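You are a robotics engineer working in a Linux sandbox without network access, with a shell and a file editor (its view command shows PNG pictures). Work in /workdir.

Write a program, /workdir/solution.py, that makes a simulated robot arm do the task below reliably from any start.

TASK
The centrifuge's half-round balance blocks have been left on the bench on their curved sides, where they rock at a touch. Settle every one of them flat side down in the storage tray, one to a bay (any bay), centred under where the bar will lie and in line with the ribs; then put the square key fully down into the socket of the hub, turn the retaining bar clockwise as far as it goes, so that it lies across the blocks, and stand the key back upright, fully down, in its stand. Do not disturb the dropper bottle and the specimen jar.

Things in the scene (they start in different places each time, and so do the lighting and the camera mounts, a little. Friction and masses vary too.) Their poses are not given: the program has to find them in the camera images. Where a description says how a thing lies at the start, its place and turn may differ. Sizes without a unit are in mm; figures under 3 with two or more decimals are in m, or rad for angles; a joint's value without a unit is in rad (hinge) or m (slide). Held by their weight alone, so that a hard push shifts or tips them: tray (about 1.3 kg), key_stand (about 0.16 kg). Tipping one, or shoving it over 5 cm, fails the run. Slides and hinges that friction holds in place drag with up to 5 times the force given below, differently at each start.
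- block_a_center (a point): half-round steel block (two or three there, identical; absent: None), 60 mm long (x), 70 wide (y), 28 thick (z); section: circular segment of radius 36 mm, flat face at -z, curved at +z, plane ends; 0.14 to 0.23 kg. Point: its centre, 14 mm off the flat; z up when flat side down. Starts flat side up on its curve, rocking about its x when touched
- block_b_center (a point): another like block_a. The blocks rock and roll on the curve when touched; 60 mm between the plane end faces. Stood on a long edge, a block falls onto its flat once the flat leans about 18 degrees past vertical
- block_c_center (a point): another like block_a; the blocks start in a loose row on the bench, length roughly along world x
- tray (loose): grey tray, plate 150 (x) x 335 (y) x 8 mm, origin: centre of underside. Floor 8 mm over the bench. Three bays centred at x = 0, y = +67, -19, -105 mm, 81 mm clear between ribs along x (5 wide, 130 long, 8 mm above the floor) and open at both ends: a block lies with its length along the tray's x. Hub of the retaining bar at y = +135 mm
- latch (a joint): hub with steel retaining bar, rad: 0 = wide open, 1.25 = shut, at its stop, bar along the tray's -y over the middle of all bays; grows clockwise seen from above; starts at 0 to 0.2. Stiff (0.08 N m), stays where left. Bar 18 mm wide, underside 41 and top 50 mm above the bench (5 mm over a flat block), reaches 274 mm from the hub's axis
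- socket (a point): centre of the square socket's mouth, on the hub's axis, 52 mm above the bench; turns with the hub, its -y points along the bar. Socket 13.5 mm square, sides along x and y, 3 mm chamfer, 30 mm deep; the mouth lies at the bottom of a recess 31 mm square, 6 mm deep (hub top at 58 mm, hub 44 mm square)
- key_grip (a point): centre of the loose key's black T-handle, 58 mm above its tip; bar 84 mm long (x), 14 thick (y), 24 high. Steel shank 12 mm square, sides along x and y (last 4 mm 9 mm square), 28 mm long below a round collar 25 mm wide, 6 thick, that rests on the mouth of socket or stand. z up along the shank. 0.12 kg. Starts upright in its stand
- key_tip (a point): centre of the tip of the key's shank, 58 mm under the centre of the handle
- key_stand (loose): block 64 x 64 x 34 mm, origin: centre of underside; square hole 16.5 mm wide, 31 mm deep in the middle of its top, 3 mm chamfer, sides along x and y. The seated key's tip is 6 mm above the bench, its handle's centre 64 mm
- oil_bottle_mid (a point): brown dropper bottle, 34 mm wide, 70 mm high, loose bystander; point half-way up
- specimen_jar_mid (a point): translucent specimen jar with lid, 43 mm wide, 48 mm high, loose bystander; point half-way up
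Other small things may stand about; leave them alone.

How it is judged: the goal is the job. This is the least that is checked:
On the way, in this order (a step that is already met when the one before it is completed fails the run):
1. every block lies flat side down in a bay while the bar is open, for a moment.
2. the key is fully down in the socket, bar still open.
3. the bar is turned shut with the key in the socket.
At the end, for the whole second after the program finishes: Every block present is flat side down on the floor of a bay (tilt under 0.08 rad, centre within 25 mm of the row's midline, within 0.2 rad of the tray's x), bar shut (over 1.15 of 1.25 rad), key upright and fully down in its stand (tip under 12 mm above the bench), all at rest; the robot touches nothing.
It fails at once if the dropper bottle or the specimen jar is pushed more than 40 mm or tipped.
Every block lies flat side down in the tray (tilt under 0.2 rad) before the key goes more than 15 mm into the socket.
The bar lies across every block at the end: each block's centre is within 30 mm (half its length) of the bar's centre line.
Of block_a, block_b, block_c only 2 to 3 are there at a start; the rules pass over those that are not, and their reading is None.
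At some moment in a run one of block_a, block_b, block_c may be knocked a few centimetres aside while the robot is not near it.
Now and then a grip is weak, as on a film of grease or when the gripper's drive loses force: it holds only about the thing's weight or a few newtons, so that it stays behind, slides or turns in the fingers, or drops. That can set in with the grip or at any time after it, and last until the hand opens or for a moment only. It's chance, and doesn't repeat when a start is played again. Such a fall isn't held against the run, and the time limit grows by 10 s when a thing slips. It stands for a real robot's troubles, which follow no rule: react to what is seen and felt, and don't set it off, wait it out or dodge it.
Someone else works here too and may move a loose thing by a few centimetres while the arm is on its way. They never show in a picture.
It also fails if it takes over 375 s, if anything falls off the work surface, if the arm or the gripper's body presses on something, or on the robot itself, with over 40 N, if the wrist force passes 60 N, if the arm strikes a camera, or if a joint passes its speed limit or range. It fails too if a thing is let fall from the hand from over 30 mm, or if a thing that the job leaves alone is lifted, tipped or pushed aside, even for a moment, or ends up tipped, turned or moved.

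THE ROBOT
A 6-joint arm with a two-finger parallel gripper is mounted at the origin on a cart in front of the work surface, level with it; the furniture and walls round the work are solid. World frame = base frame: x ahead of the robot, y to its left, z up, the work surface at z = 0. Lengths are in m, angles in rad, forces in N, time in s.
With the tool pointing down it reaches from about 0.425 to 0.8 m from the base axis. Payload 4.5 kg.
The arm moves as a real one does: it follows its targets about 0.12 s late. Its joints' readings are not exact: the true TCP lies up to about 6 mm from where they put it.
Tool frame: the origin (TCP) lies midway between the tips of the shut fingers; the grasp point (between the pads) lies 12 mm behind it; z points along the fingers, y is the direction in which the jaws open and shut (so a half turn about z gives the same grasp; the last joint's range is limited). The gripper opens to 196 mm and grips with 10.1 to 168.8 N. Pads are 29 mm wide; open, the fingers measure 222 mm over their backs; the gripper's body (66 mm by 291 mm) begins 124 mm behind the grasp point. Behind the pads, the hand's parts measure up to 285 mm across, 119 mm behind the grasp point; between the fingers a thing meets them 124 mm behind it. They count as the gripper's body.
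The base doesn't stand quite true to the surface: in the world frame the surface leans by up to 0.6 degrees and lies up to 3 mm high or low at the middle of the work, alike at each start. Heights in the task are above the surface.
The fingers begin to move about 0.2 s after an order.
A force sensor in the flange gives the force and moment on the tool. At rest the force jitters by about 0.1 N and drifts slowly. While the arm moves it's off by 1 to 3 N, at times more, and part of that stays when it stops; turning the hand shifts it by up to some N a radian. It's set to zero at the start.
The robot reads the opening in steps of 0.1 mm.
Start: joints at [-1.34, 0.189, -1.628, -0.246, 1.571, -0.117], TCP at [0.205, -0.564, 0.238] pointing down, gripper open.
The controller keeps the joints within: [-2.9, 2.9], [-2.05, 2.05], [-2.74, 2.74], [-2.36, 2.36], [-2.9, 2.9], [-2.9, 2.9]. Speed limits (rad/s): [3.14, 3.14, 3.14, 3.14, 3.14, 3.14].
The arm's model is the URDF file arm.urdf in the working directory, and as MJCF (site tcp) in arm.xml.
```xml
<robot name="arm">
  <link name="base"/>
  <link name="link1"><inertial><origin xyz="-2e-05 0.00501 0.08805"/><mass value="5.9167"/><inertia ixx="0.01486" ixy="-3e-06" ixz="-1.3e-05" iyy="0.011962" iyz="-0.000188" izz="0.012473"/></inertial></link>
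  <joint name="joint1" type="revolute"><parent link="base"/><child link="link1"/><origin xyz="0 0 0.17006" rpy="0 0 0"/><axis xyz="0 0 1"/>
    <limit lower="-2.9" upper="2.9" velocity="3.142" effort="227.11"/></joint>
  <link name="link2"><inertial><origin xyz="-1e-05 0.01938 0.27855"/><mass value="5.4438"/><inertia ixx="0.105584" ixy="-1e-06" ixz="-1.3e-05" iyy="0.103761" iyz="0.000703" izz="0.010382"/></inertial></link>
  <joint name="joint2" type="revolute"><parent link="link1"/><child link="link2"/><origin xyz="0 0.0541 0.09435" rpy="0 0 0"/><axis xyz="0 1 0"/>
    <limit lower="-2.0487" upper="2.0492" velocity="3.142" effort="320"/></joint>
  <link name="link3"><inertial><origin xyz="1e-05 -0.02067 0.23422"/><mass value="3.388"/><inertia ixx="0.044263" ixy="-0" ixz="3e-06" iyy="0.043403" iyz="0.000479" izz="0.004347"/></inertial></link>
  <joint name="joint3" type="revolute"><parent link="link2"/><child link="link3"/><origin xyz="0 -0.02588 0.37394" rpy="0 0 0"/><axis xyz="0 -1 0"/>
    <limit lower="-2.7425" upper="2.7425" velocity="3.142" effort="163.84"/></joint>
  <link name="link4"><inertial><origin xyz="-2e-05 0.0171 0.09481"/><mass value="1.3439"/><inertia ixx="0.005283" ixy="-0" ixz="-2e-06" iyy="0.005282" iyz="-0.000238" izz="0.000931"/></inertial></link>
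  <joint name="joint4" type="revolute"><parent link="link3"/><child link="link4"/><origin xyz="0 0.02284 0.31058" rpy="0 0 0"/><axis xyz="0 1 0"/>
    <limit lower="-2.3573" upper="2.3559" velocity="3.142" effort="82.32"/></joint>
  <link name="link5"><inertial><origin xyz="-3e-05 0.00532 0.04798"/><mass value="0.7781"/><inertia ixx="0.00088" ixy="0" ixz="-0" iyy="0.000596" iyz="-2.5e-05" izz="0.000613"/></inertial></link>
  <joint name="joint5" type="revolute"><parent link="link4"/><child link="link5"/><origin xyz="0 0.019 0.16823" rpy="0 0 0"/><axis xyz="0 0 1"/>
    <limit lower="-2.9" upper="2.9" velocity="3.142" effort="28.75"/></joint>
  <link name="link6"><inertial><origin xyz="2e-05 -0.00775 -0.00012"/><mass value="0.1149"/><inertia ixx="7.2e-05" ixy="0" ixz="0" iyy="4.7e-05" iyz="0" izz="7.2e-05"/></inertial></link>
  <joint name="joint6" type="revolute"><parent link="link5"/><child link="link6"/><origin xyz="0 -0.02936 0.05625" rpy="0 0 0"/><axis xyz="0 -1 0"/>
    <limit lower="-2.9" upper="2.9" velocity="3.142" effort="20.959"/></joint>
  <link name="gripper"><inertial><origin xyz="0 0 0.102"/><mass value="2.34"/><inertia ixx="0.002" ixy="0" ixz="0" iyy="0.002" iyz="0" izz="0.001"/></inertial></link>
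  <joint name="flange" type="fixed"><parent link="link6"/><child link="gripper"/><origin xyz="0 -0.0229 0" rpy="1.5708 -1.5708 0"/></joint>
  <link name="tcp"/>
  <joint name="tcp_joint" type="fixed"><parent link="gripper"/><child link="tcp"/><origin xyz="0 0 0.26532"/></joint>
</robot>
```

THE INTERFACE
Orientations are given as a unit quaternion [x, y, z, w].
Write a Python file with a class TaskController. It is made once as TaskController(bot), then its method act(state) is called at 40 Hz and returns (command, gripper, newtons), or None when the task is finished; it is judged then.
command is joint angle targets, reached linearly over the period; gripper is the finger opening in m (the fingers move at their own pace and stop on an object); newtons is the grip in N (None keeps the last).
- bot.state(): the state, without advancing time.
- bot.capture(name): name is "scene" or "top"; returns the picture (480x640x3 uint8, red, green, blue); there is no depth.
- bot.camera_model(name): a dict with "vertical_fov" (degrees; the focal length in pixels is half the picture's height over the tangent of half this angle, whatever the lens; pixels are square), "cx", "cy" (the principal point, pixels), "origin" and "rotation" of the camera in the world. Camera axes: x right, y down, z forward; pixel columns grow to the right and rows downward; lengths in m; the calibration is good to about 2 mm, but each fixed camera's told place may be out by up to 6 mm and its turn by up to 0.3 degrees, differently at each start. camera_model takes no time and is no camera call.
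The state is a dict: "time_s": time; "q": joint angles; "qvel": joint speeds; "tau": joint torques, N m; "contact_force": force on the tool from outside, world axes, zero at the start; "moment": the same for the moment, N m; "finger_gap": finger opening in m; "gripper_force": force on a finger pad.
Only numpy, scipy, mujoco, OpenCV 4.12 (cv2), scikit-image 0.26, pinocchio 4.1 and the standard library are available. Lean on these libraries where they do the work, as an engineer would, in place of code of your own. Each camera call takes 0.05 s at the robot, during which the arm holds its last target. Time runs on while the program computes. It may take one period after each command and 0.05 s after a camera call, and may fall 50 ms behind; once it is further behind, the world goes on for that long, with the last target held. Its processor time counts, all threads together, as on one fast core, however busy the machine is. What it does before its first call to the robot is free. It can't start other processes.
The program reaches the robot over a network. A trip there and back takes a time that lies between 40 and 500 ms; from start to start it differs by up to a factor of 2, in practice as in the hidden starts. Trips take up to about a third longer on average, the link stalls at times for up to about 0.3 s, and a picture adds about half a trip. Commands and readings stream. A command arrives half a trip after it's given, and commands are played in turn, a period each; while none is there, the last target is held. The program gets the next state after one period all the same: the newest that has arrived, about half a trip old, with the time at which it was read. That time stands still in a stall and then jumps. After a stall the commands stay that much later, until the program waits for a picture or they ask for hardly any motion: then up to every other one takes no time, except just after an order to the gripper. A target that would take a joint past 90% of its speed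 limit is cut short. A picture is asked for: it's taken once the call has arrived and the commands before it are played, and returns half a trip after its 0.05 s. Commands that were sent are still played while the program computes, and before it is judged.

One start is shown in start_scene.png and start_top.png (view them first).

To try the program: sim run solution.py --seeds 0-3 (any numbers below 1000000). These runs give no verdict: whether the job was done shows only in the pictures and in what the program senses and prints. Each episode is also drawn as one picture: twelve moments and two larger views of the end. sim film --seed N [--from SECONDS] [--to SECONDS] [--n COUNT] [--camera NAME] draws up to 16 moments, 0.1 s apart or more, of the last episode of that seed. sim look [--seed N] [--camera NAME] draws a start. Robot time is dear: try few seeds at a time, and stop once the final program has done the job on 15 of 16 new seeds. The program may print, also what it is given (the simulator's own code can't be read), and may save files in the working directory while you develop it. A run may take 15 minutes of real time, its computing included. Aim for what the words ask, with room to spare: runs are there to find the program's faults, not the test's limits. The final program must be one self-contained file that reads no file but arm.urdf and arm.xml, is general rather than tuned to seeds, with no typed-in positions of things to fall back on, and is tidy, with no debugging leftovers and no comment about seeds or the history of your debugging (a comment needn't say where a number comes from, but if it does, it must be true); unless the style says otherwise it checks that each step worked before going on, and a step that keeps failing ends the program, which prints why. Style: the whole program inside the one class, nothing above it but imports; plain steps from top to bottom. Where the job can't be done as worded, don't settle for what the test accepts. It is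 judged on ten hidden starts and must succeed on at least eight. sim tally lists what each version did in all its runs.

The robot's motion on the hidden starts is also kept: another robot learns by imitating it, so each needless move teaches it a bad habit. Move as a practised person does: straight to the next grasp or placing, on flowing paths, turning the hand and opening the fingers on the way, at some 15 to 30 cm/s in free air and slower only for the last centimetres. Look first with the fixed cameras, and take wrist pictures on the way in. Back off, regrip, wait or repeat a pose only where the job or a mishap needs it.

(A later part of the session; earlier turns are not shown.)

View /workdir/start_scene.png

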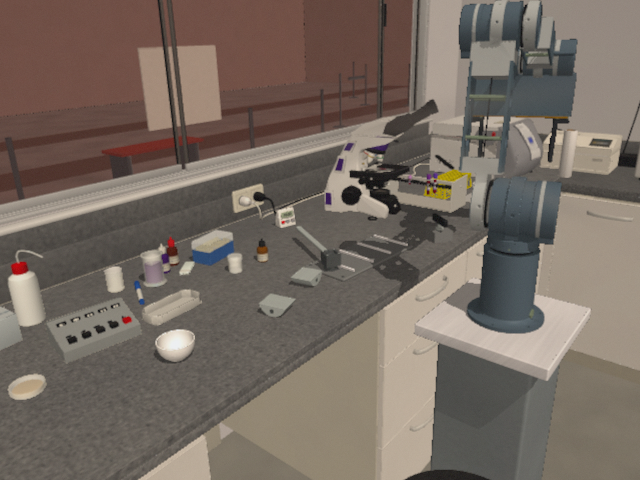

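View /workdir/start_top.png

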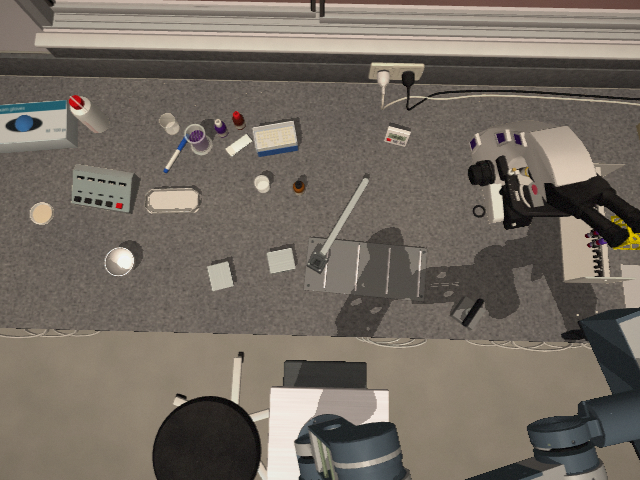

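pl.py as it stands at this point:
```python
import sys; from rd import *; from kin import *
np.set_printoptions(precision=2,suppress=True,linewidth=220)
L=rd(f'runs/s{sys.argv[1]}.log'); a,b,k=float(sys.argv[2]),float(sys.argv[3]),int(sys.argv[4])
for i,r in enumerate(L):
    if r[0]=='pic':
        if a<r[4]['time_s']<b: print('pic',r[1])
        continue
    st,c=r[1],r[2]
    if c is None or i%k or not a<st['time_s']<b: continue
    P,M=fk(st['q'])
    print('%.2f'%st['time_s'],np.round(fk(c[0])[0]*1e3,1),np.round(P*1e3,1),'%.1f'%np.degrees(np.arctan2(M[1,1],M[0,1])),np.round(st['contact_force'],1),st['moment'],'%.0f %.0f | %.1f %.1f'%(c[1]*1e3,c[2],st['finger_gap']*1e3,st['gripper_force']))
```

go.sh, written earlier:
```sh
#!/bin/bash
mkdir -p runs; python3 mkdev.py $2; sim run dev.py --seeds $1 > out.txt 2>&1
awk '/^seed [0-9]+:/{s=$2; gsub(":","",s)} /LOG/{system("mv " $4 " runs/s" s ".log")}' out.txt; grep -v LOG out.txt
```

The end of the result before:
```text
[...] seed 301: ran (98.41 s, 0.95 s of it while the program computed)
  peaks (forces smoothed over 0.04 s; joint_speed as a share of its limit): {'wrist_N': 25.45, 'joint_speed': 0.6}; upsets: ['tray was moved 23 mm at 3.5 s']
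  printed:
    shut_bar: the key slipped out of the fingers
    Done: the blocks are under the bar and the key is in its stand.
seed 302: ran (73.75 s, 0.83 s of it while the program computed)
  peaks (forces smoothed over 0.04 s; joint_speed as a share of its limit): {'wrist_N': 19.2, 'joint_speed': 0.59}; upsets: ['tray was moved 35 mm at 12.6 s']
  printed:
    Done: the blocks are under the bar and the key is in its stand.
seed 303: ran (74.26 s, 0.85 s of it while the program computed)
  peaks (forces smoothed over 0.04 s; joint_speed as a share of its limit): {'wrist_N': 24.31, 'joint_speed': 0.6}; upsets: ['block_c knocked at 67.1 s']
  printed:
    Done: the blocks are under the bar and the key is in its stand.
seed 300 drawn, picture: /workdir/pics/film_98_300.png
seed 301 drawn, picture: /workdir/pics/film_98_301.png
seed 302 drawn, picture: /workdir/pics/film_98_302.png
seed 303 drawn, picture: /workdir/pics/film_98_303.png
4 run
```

```bash
cd /workdir && cat > ends.py <<'E'
import cv2,sys,glob,numpy as np,os
ims=[]
for s in sys.argv[1:]:
    f=max(glob.glob(f'pics/film_*_{s}.png'),key=os.path.getmtime); im=cv2.imread(f)[675:]
    a=cv2.resize(im[130:330,250:450],None,fx=2.2,fy=2.2,interpolation=cv2.INTER_CUBIC); b=cv2.resize(im[130:330,820:1020],None,fx=2.2,fy=2.2,interpolation=cv2.INTER_CUBIC)
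    cv2.putText(a,s,(4,20),0,.7,(0,255,255),2); ims.append(np.hstack([a,b]))
while len(ims)%2: ims.append(ims[0]*0)
cv2.imwrite('o0.png',np.vstack([np.hstack(ims[j:j+2]) for j in range(0,len(ims),2)]))
E
python3 ends.py 300 301 302 303
```

View /workdir/o0.png

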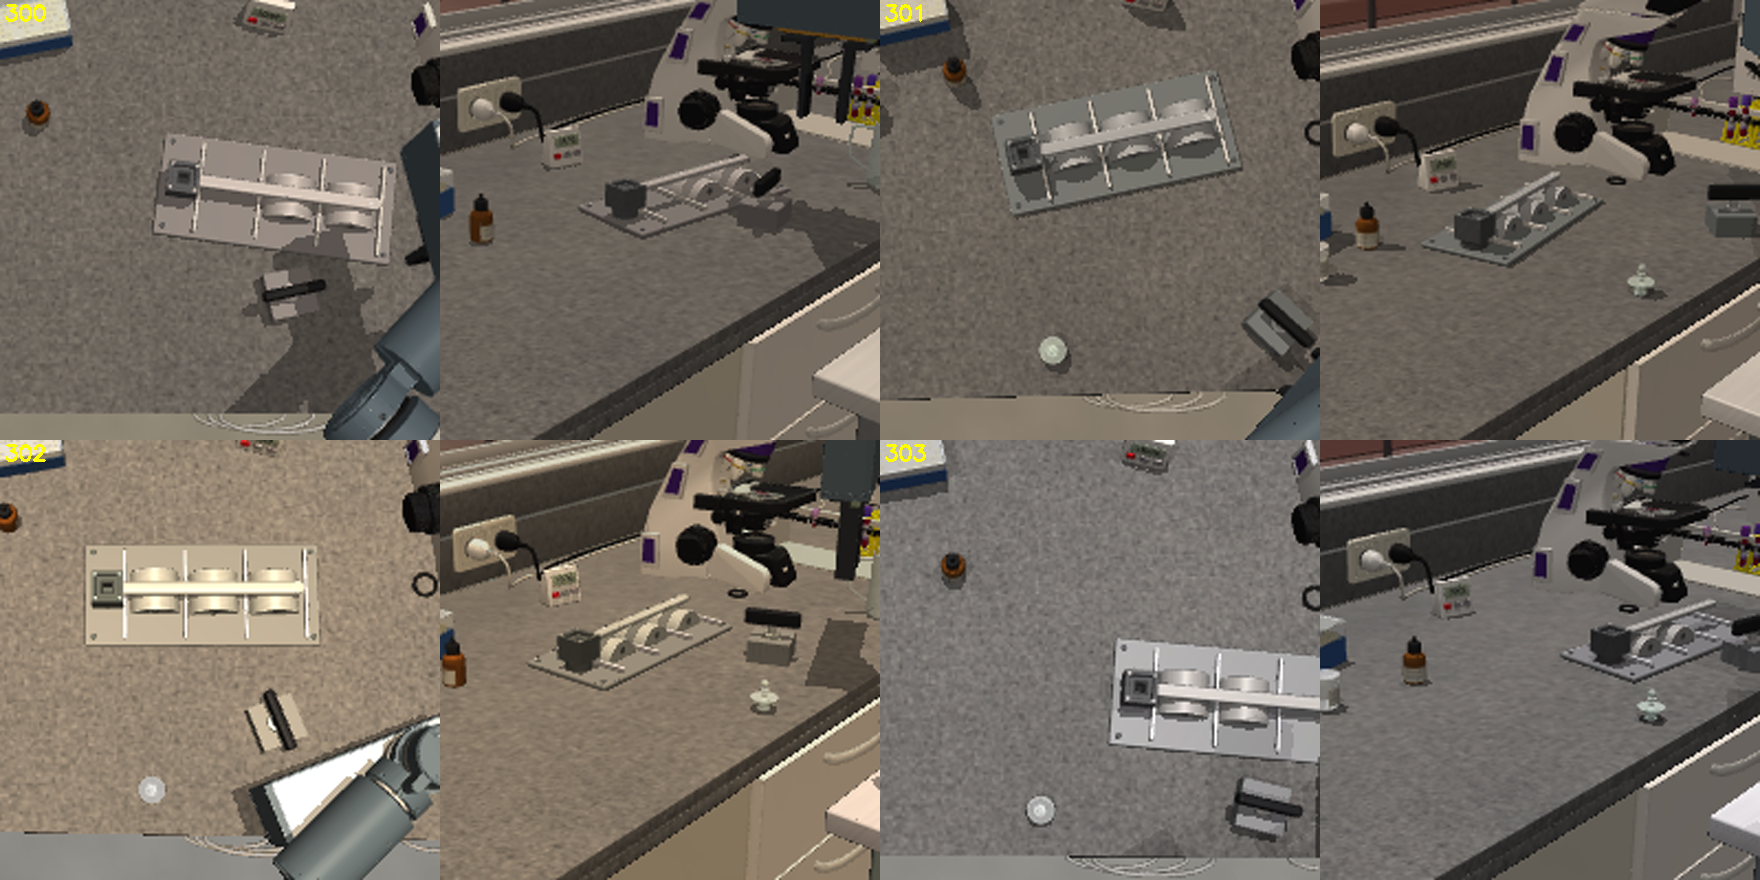

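```bash
cd /workdir && sim run solution.py --seeds 304-307 | grep -v drawn; python3 ends.py 304 305 306 307
```

View /workdir/o0.png

```text
seed 304: ran (19.86 s, 4.11 s of it while the program computed)
  peaks (forces smoothed over 0.04 s; joint_speed as a share of its limit): {'wrist_N': 4.71, 'joint_speed': 0.6}
  printed:
    stow_blocks: the flat up slipped out of the fingers
    stow_blocks: a block is not in sight
    stow_blocks: a block is not in sight
    stow_blocks: a block is not in sight
    stow_blocks: a block is not in sight
    stow_blocks: a block is not in sight
    stow_blocks: a block is not in sight
    stow_blocks: a block is not in sight
    Stopped: stow_blocks failed 8 times
seed 305: ran (68.7 s, 0.74 s of it while the program computed)
  peaks (forces smoothed over 0.04 s; joint_speed as a share of its limit): {'wrist_N': 21.64, 'joint_speed': 0.6}; upsets: ['tray was moved 32 mm at 3.6 s', 'block_a knocked at 18.9 s']
  printed:
    Done: the blocks are under the bar and the key is in its stand.
seed 306: ran (28.76 s, 6.59 s of it while the program computed)
  peaks (forces smoothed over 0.04 s; joint_speed as a share of its limit): {'wrist_N': 7.45, 'joint_speed': 0.48}; upsets: ['tray was moved 31 mm at 2.5 s']
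  printed:
    stow_blocks: there is no clear way for the hand
    stow_blocks: there is no clear way for the hand
    stow_blocks: there is no clear way for the hand
    stow_blocks: there is no clear way for the hand
    stow_blocks: there is no clear way for the hand
    stow_blocks: there is no clear way for the hand
    stow_blocks: there is no clear way for the hand
    stow_blocks: there is no clear way for the hand
    Stopped: stow_blocks failed 8 times
seed 307: ran (75.42 s, 0.88 s of it while the program computed)
  peaks (forces smoothed over 0.04 s; joint_speed as a share of its limit): {'wrist_N': 21.07, 'joint_speed': 0.48}
  printed:
    Done: the blocks are under the bar and the key is in its stand.
4 run
```

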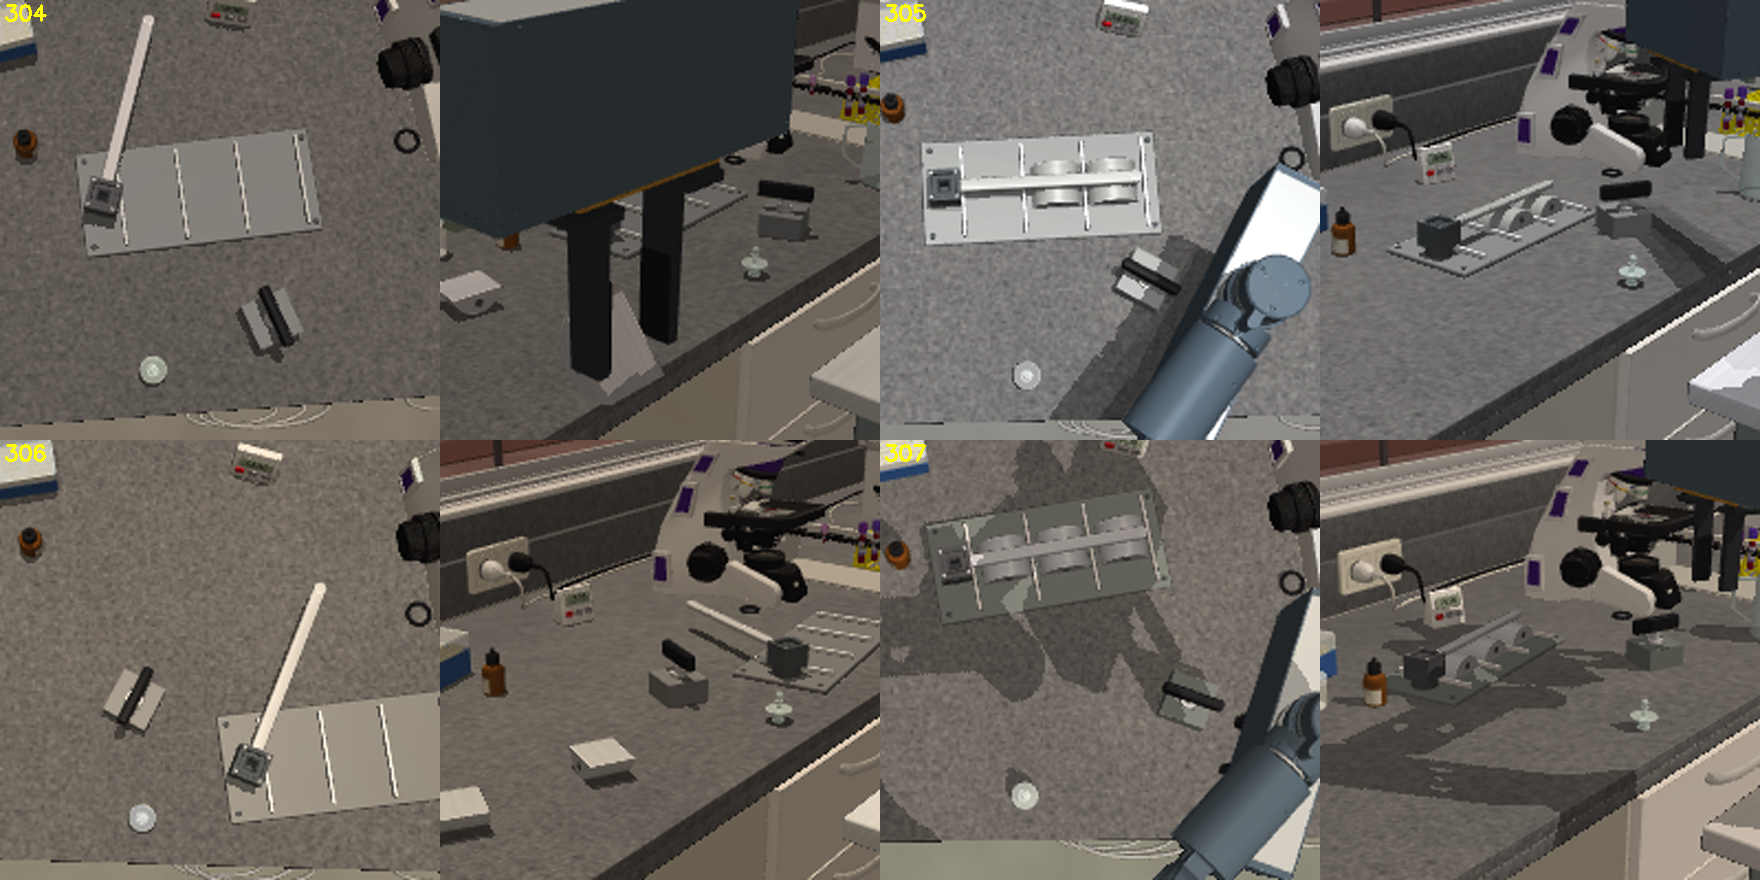

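```bash
cd /workdir && sim film --seed 304 --from 6 --to 10.5 --n 16 --camera scene; cp pics/$(ls -t pics | head -1) o1.png; cp $(ls -t pics/film_*_306.png | head -1) o2.png
```

View /workdir/o2.png

View /workdir/o1.png

```text
picture: /workdir/pics/part_31_304.png
```

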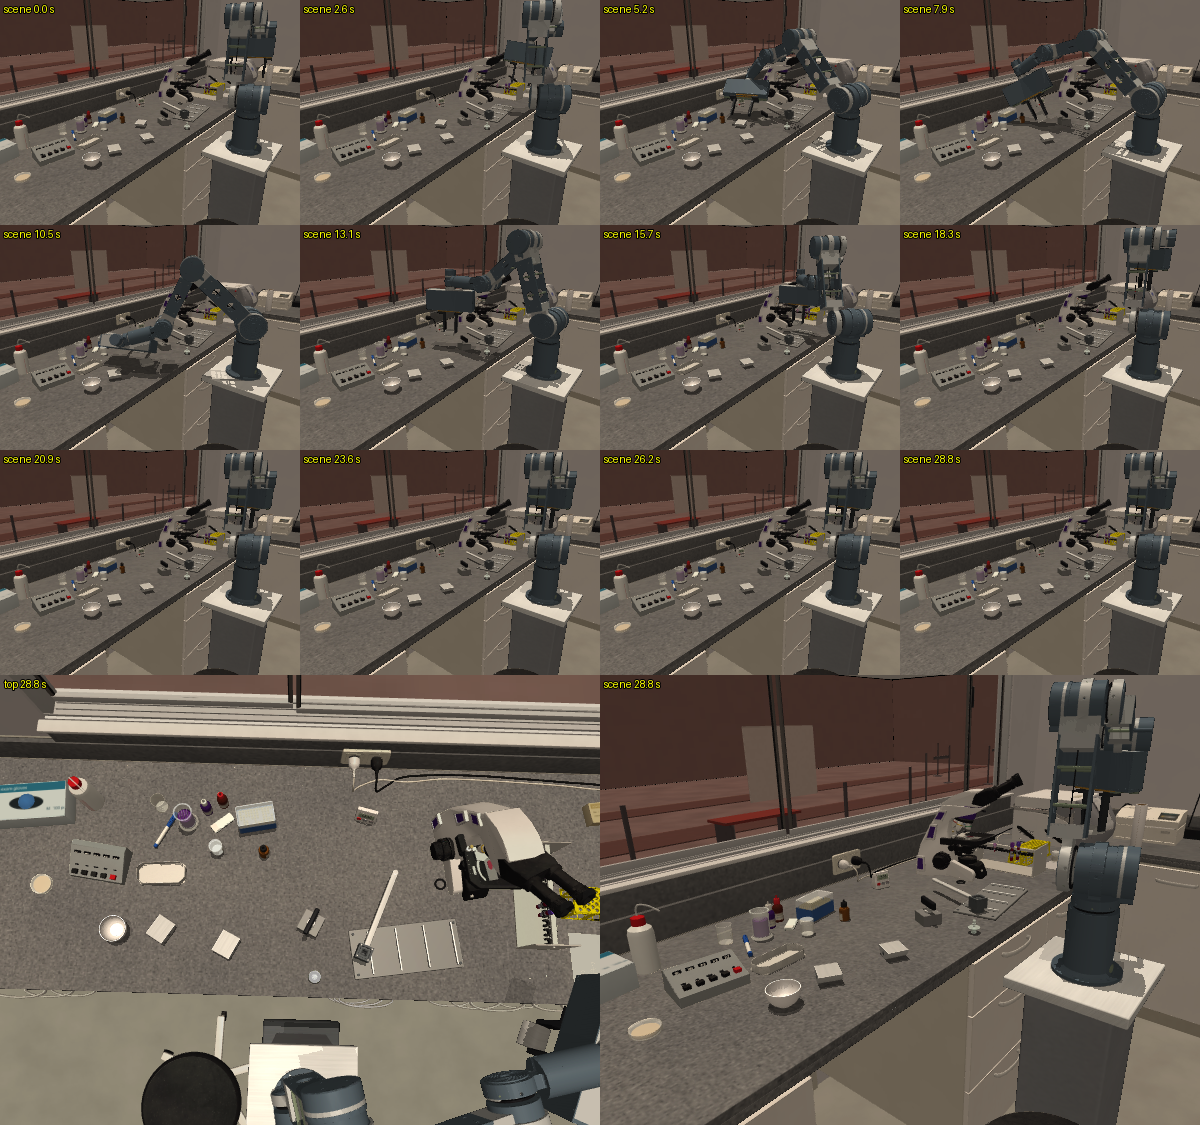

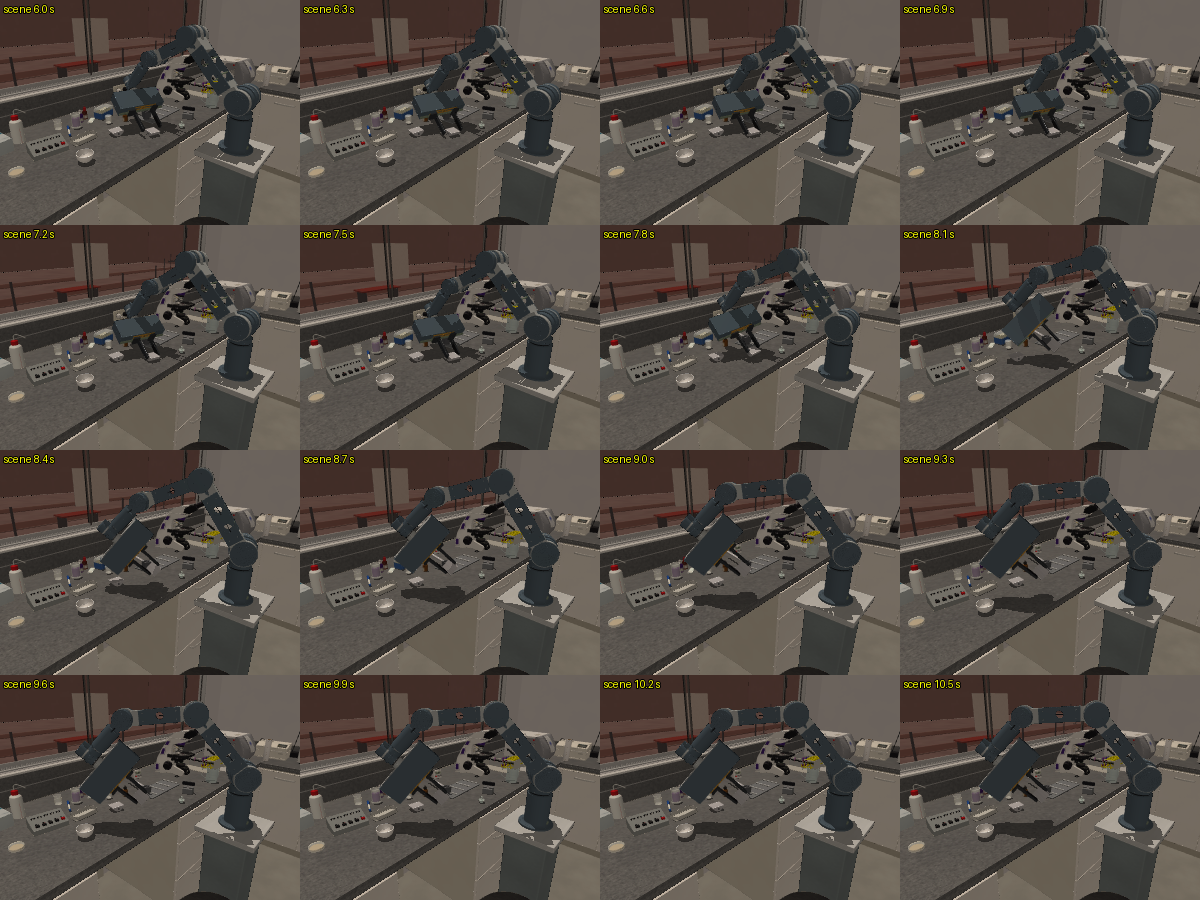

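```bash
cd /workdir && cat > x5.py <<'E'

class TaskController(TaskController):
    def job(s):
        s.first_survey()
        try:
            b=s.blocks[0]; g=s.stow_blocks()
            for _ in g:
                yield
                if s.state['time_s']>18: return
        except s.Mishap as m:
            print(m); yield from s.wait(.8)
E
./go.sh 304,306 x5.py; python3 pl.py 304 6.5 10.5 4
```

```text
seed 304: ran (19.53 s, 0.74 s of it while the program computed)
  peaks (forces smoothed over 0.04 s; joint_speed as a share of its limit): {'wrist_N': 8.91, 'joint_speed': 0.6}
  printed:
seed 306: ran (17.67 s, 1.07 s of it while the program computed)
  peaks (forces smoothed over 0.04 s; joint_speed as a share of its limit): {'wrist_N': 7.35, 'joint_speed': 0.48}; upsets: ['tray was moved 31 mm at 2.5 s']
  printed:
    14.9 p5 there is no clear way for the hand
seed 304 drawn, picture: /workdir/pics/film_104_304.png
seed 306 drawn, picture: /workdir/pics/film_104_306.png
2 run
6.53 [410.7 164.5  19.9] [410.9 164.6  20. ] -109.1 [ 0.7  0.3 -0.3] [-0.71 -2.09 -0.01] 59 30 | 93.9 0.0
6.61 [410.7 164.5  19.9] [410.8 164.6  19.9] -109.0 [ 0.2  0.6 -0.1] [-0.72 -2.07 -0.02] 59 30 | 77.7 0.0
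6.72 [410.7 164.5  19.9] [410.8 164.5  19.9] -109.0 [ 0.7  0.9 -0.3] [-0.73 -2.07  0.01] 59 30 | 60.8 0.2
6.82 [410.7 164.5  20.2] [410.8 164.5  19.9] -109.0 [0.4 0.5 0.1] [-0.71 -1.96 -0.02] 59 30 | 59.8 30.0
6.91 [410.7 164.5  22.6] [410.8 164.5  19.9] -109.0 [0.8 0.9 0.1] [-0.7  -1.98 -0.01] 59 30 | 59.8 30.0
6.91 [410.8 164.4  29.3] [410.8 164.5  19.9] -109.0 [0.8 0.9 0.1] [-0.7  -1.98 -0.01] 59 30 | 59.8 30.0
7.13 [411.  164.2  41.1] [410.8 164.5  19.9] -109.0 [0.6 0.5 0.4] [-0.7  -1.94 -0.02] 59 30 | 59.8 30.0
7.22 [410.9 163.   55.9] [410.8 164.5  19.9] -109.0 [0.8 0.4 0.4] [-0.72 -1.92 -0.01] 59 30 | 59.8 30.0
7.33 [410.9 160.6  69.4] [410.8 164.5  19.9] -109.0 [0.6 0.2 0.6] [-0.7  -1.93 -0.01] 59 30 | 59.8 30.0
7.43 [411.7 157.3  78.9] [409.8 164.4  20.8] -109.0 [ 0.  -0.3 -3.2] [-0.89 -2.56  0.  ] 59 30 | 59.8 30.0
7.53 [413.3 153.9  84. ] [409.7 164.3  25.4] -109.0 [ 1.   0.3 -2.2] [-0.89 -2.57 -0.04] 59 30 | 59.8 30.0
7.62 [415.2 150.6  86.9] [410.4 163.6  35.2] -108.9 [ 0.3 -2.1 -4. ] [-0.91 -2.6   0.08] 59 30 | 59.8 30.0
7.72 [417.2 147.3  88.1] [410.8 162.5  48.6] -108.4 [ 1.1 -1.6 -4.7] [-0.79 -2.55  0.13] 59 30 | 59.8 30.0
7.83 [419.3 144.1  87.9] [410.9 160.2  63.5] -107.2 [ 1.  -0.8 -2.9] [-0.48 -2.47  0.14] 59 30 | 59.8 29.9
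7.92 [421.5 141.1  86.3] [411.3 157.6  73.5] -106.6 [3.5 0.1 0.5] [-0.05 -2.42  0.07] 59 30 | 59.8 29.9
8.02 [423.7 138.2  83.3] [411.9 154.8  80.3] -107.5 [ 2.9  0.1 -0.4] [ 0.42 -2.34  0.01] 59 30 | 59.8 29.9
8.09 [425.7 135.7  78.8] [413.2 152.5  84. ] -110.0 [ 3.1 -0.4 -0.5] [ 0.77 -2.22  0.01] 59 30 | 59.8 29.9
8.22 [427.4 133.5  72.2] [415.7 148.5  87. ] -119.2 [ 1.6 -0.3  2.1] [ 1.31 -1.92  0.  ] 59 30 | 59.8 29.9
8.32 [428.6 131.8  63.2] [417.8 145.3  87.7] -131.0 [ 2.3 -0.4  1.9] [ 1.7  -1.59  0.01] 59 30 | 59.8 29.9
8.43 [428.6 131.   53.4] [420.6 141.8  86.5] -145.7 [0.1 0.5 2.7] [ 2.07 -1.13  0.02] 59 30 | 59.8 29.9
8.52 [427.8 132.   45.1] [422.5 139.5  84.6] -153.7 [1.1 1.4 3.8] [ 2.26 -0.79  0.01] 59 10 | 59.8 29.9
8.63 [426.7 134.6  39.5] [425.2 136.6  79.9] -159.9 [ 1.1 -0.   2.4] [ 2.46 -0.29 -0.01] 59 10 | 59.8 29.9
8.72 [425.5 138.   35.9] [426.9 134.8  75.1] -161.7 [-0.1 -0.1  2.9] [ 2.52  0.04 -0.03] 59 10 | 59.8 29.9
8.82 [424.3 141.4  32.4] [428.4 132.8  66.5] -161.9 [-0.2  0.3  0.8] [ 2.79  0.5  -0.09] 59 10 | 59.8 30.0
8.93 [423.  144.7  28.9] [428.9 131.7  57.1] -161.1 [-0.8 -0.7  1.3] [ 2.67  0.77 -0.09] 59 10 | 60.0 10.1
9.01 [421.8 148.   25.6] [428.2 131.6  50.6] -160.6 [-1.7 -1.5 -0.3] [ 2.69  0.92 -0.11] 59 10 | 60.0 10.1
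9.13 [420.8 150.7  22.9] [427.  133.7  42.4] -160.2 [-1.1 -1.9  0.1] [ 2.65  0.98 -0.07] 59 10 | 60.0 10.1
9.22 [420.3 152.1  21.4] [426.1 136.   38.7] -160.1 [-0.9 -1.6  1.2] [ 2.64  0.98 -0.04] 59 10 | 60.0 10.1
9.32 [420.1 152.5  20.9] [425.5 139.4  35.1] -160.0 [ 0.7 -0.6  1.5] [2.6  0.93 0.03] 59 10 | 60.0 10.1
9.43 [420.1 152.6  20.9] [424.1 143.2  31.1] -160.0 [-0.7 -0.9  1.4] [ 2.6   0.94 -0.  ] 100 10 | 60.0 10.1
9.53 [420.1 152.6  20.9] [423.1 146.6  27.9] -159.9 [-2.6 -1.1 12.5] [-0.13  0.28 -0.6 ] 100 10 | 60.0 10.1
9.62 [420.1 152.6  20.9] [422.9 149.8  25.7] -159.8 [-2.2 -0.  11.8] [ 0.13  0.22 -0.41] 100 10 | 59.9 10.1
9.72 [420.1 152.6  20.9] [422.4 151.9  23.8] -159.8 [-1.8  1.4 10.7] [ 0.43  0.21 -0.2 ] 100 10 | 59.9 10.1
9.82 [420.1 152.6  20.9] [422.  153.   22.7] -159.8 [-0.9  1.2 10.2] [ 0.63  0.2  -0.07] 100 10 | 59.9 10.1
9.93 [420.1 152.6  20.9] [421.9 153.3  22.5] -159.8 [-1.1  0.9 10.6] [ 0.52  0.22 -0.14] 100 10 | 59.9 10.1
10.00 [420.1 152.6  20.9] [421.7 153.3  22.3] -159.9 [ 1.8 -1.2  4.2] [2.04 0.66 0.17] 100 10 | 60.7 0.0
10.07 [420.1 152.6  20.9] [420.8 153.2  21.4] -160.0 [ 0.5 -0.4  3.5] [ 2.21  0.82 -0.01] 100 10 | 70.5 0.0
10.19 [420.1 152.6  20.9] [420.7 153.1  21.3] -160.0 [ 0.4 -0.8  3.2] [2.19 0.8  0.01] 100 10 | 94.7 0.0
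```

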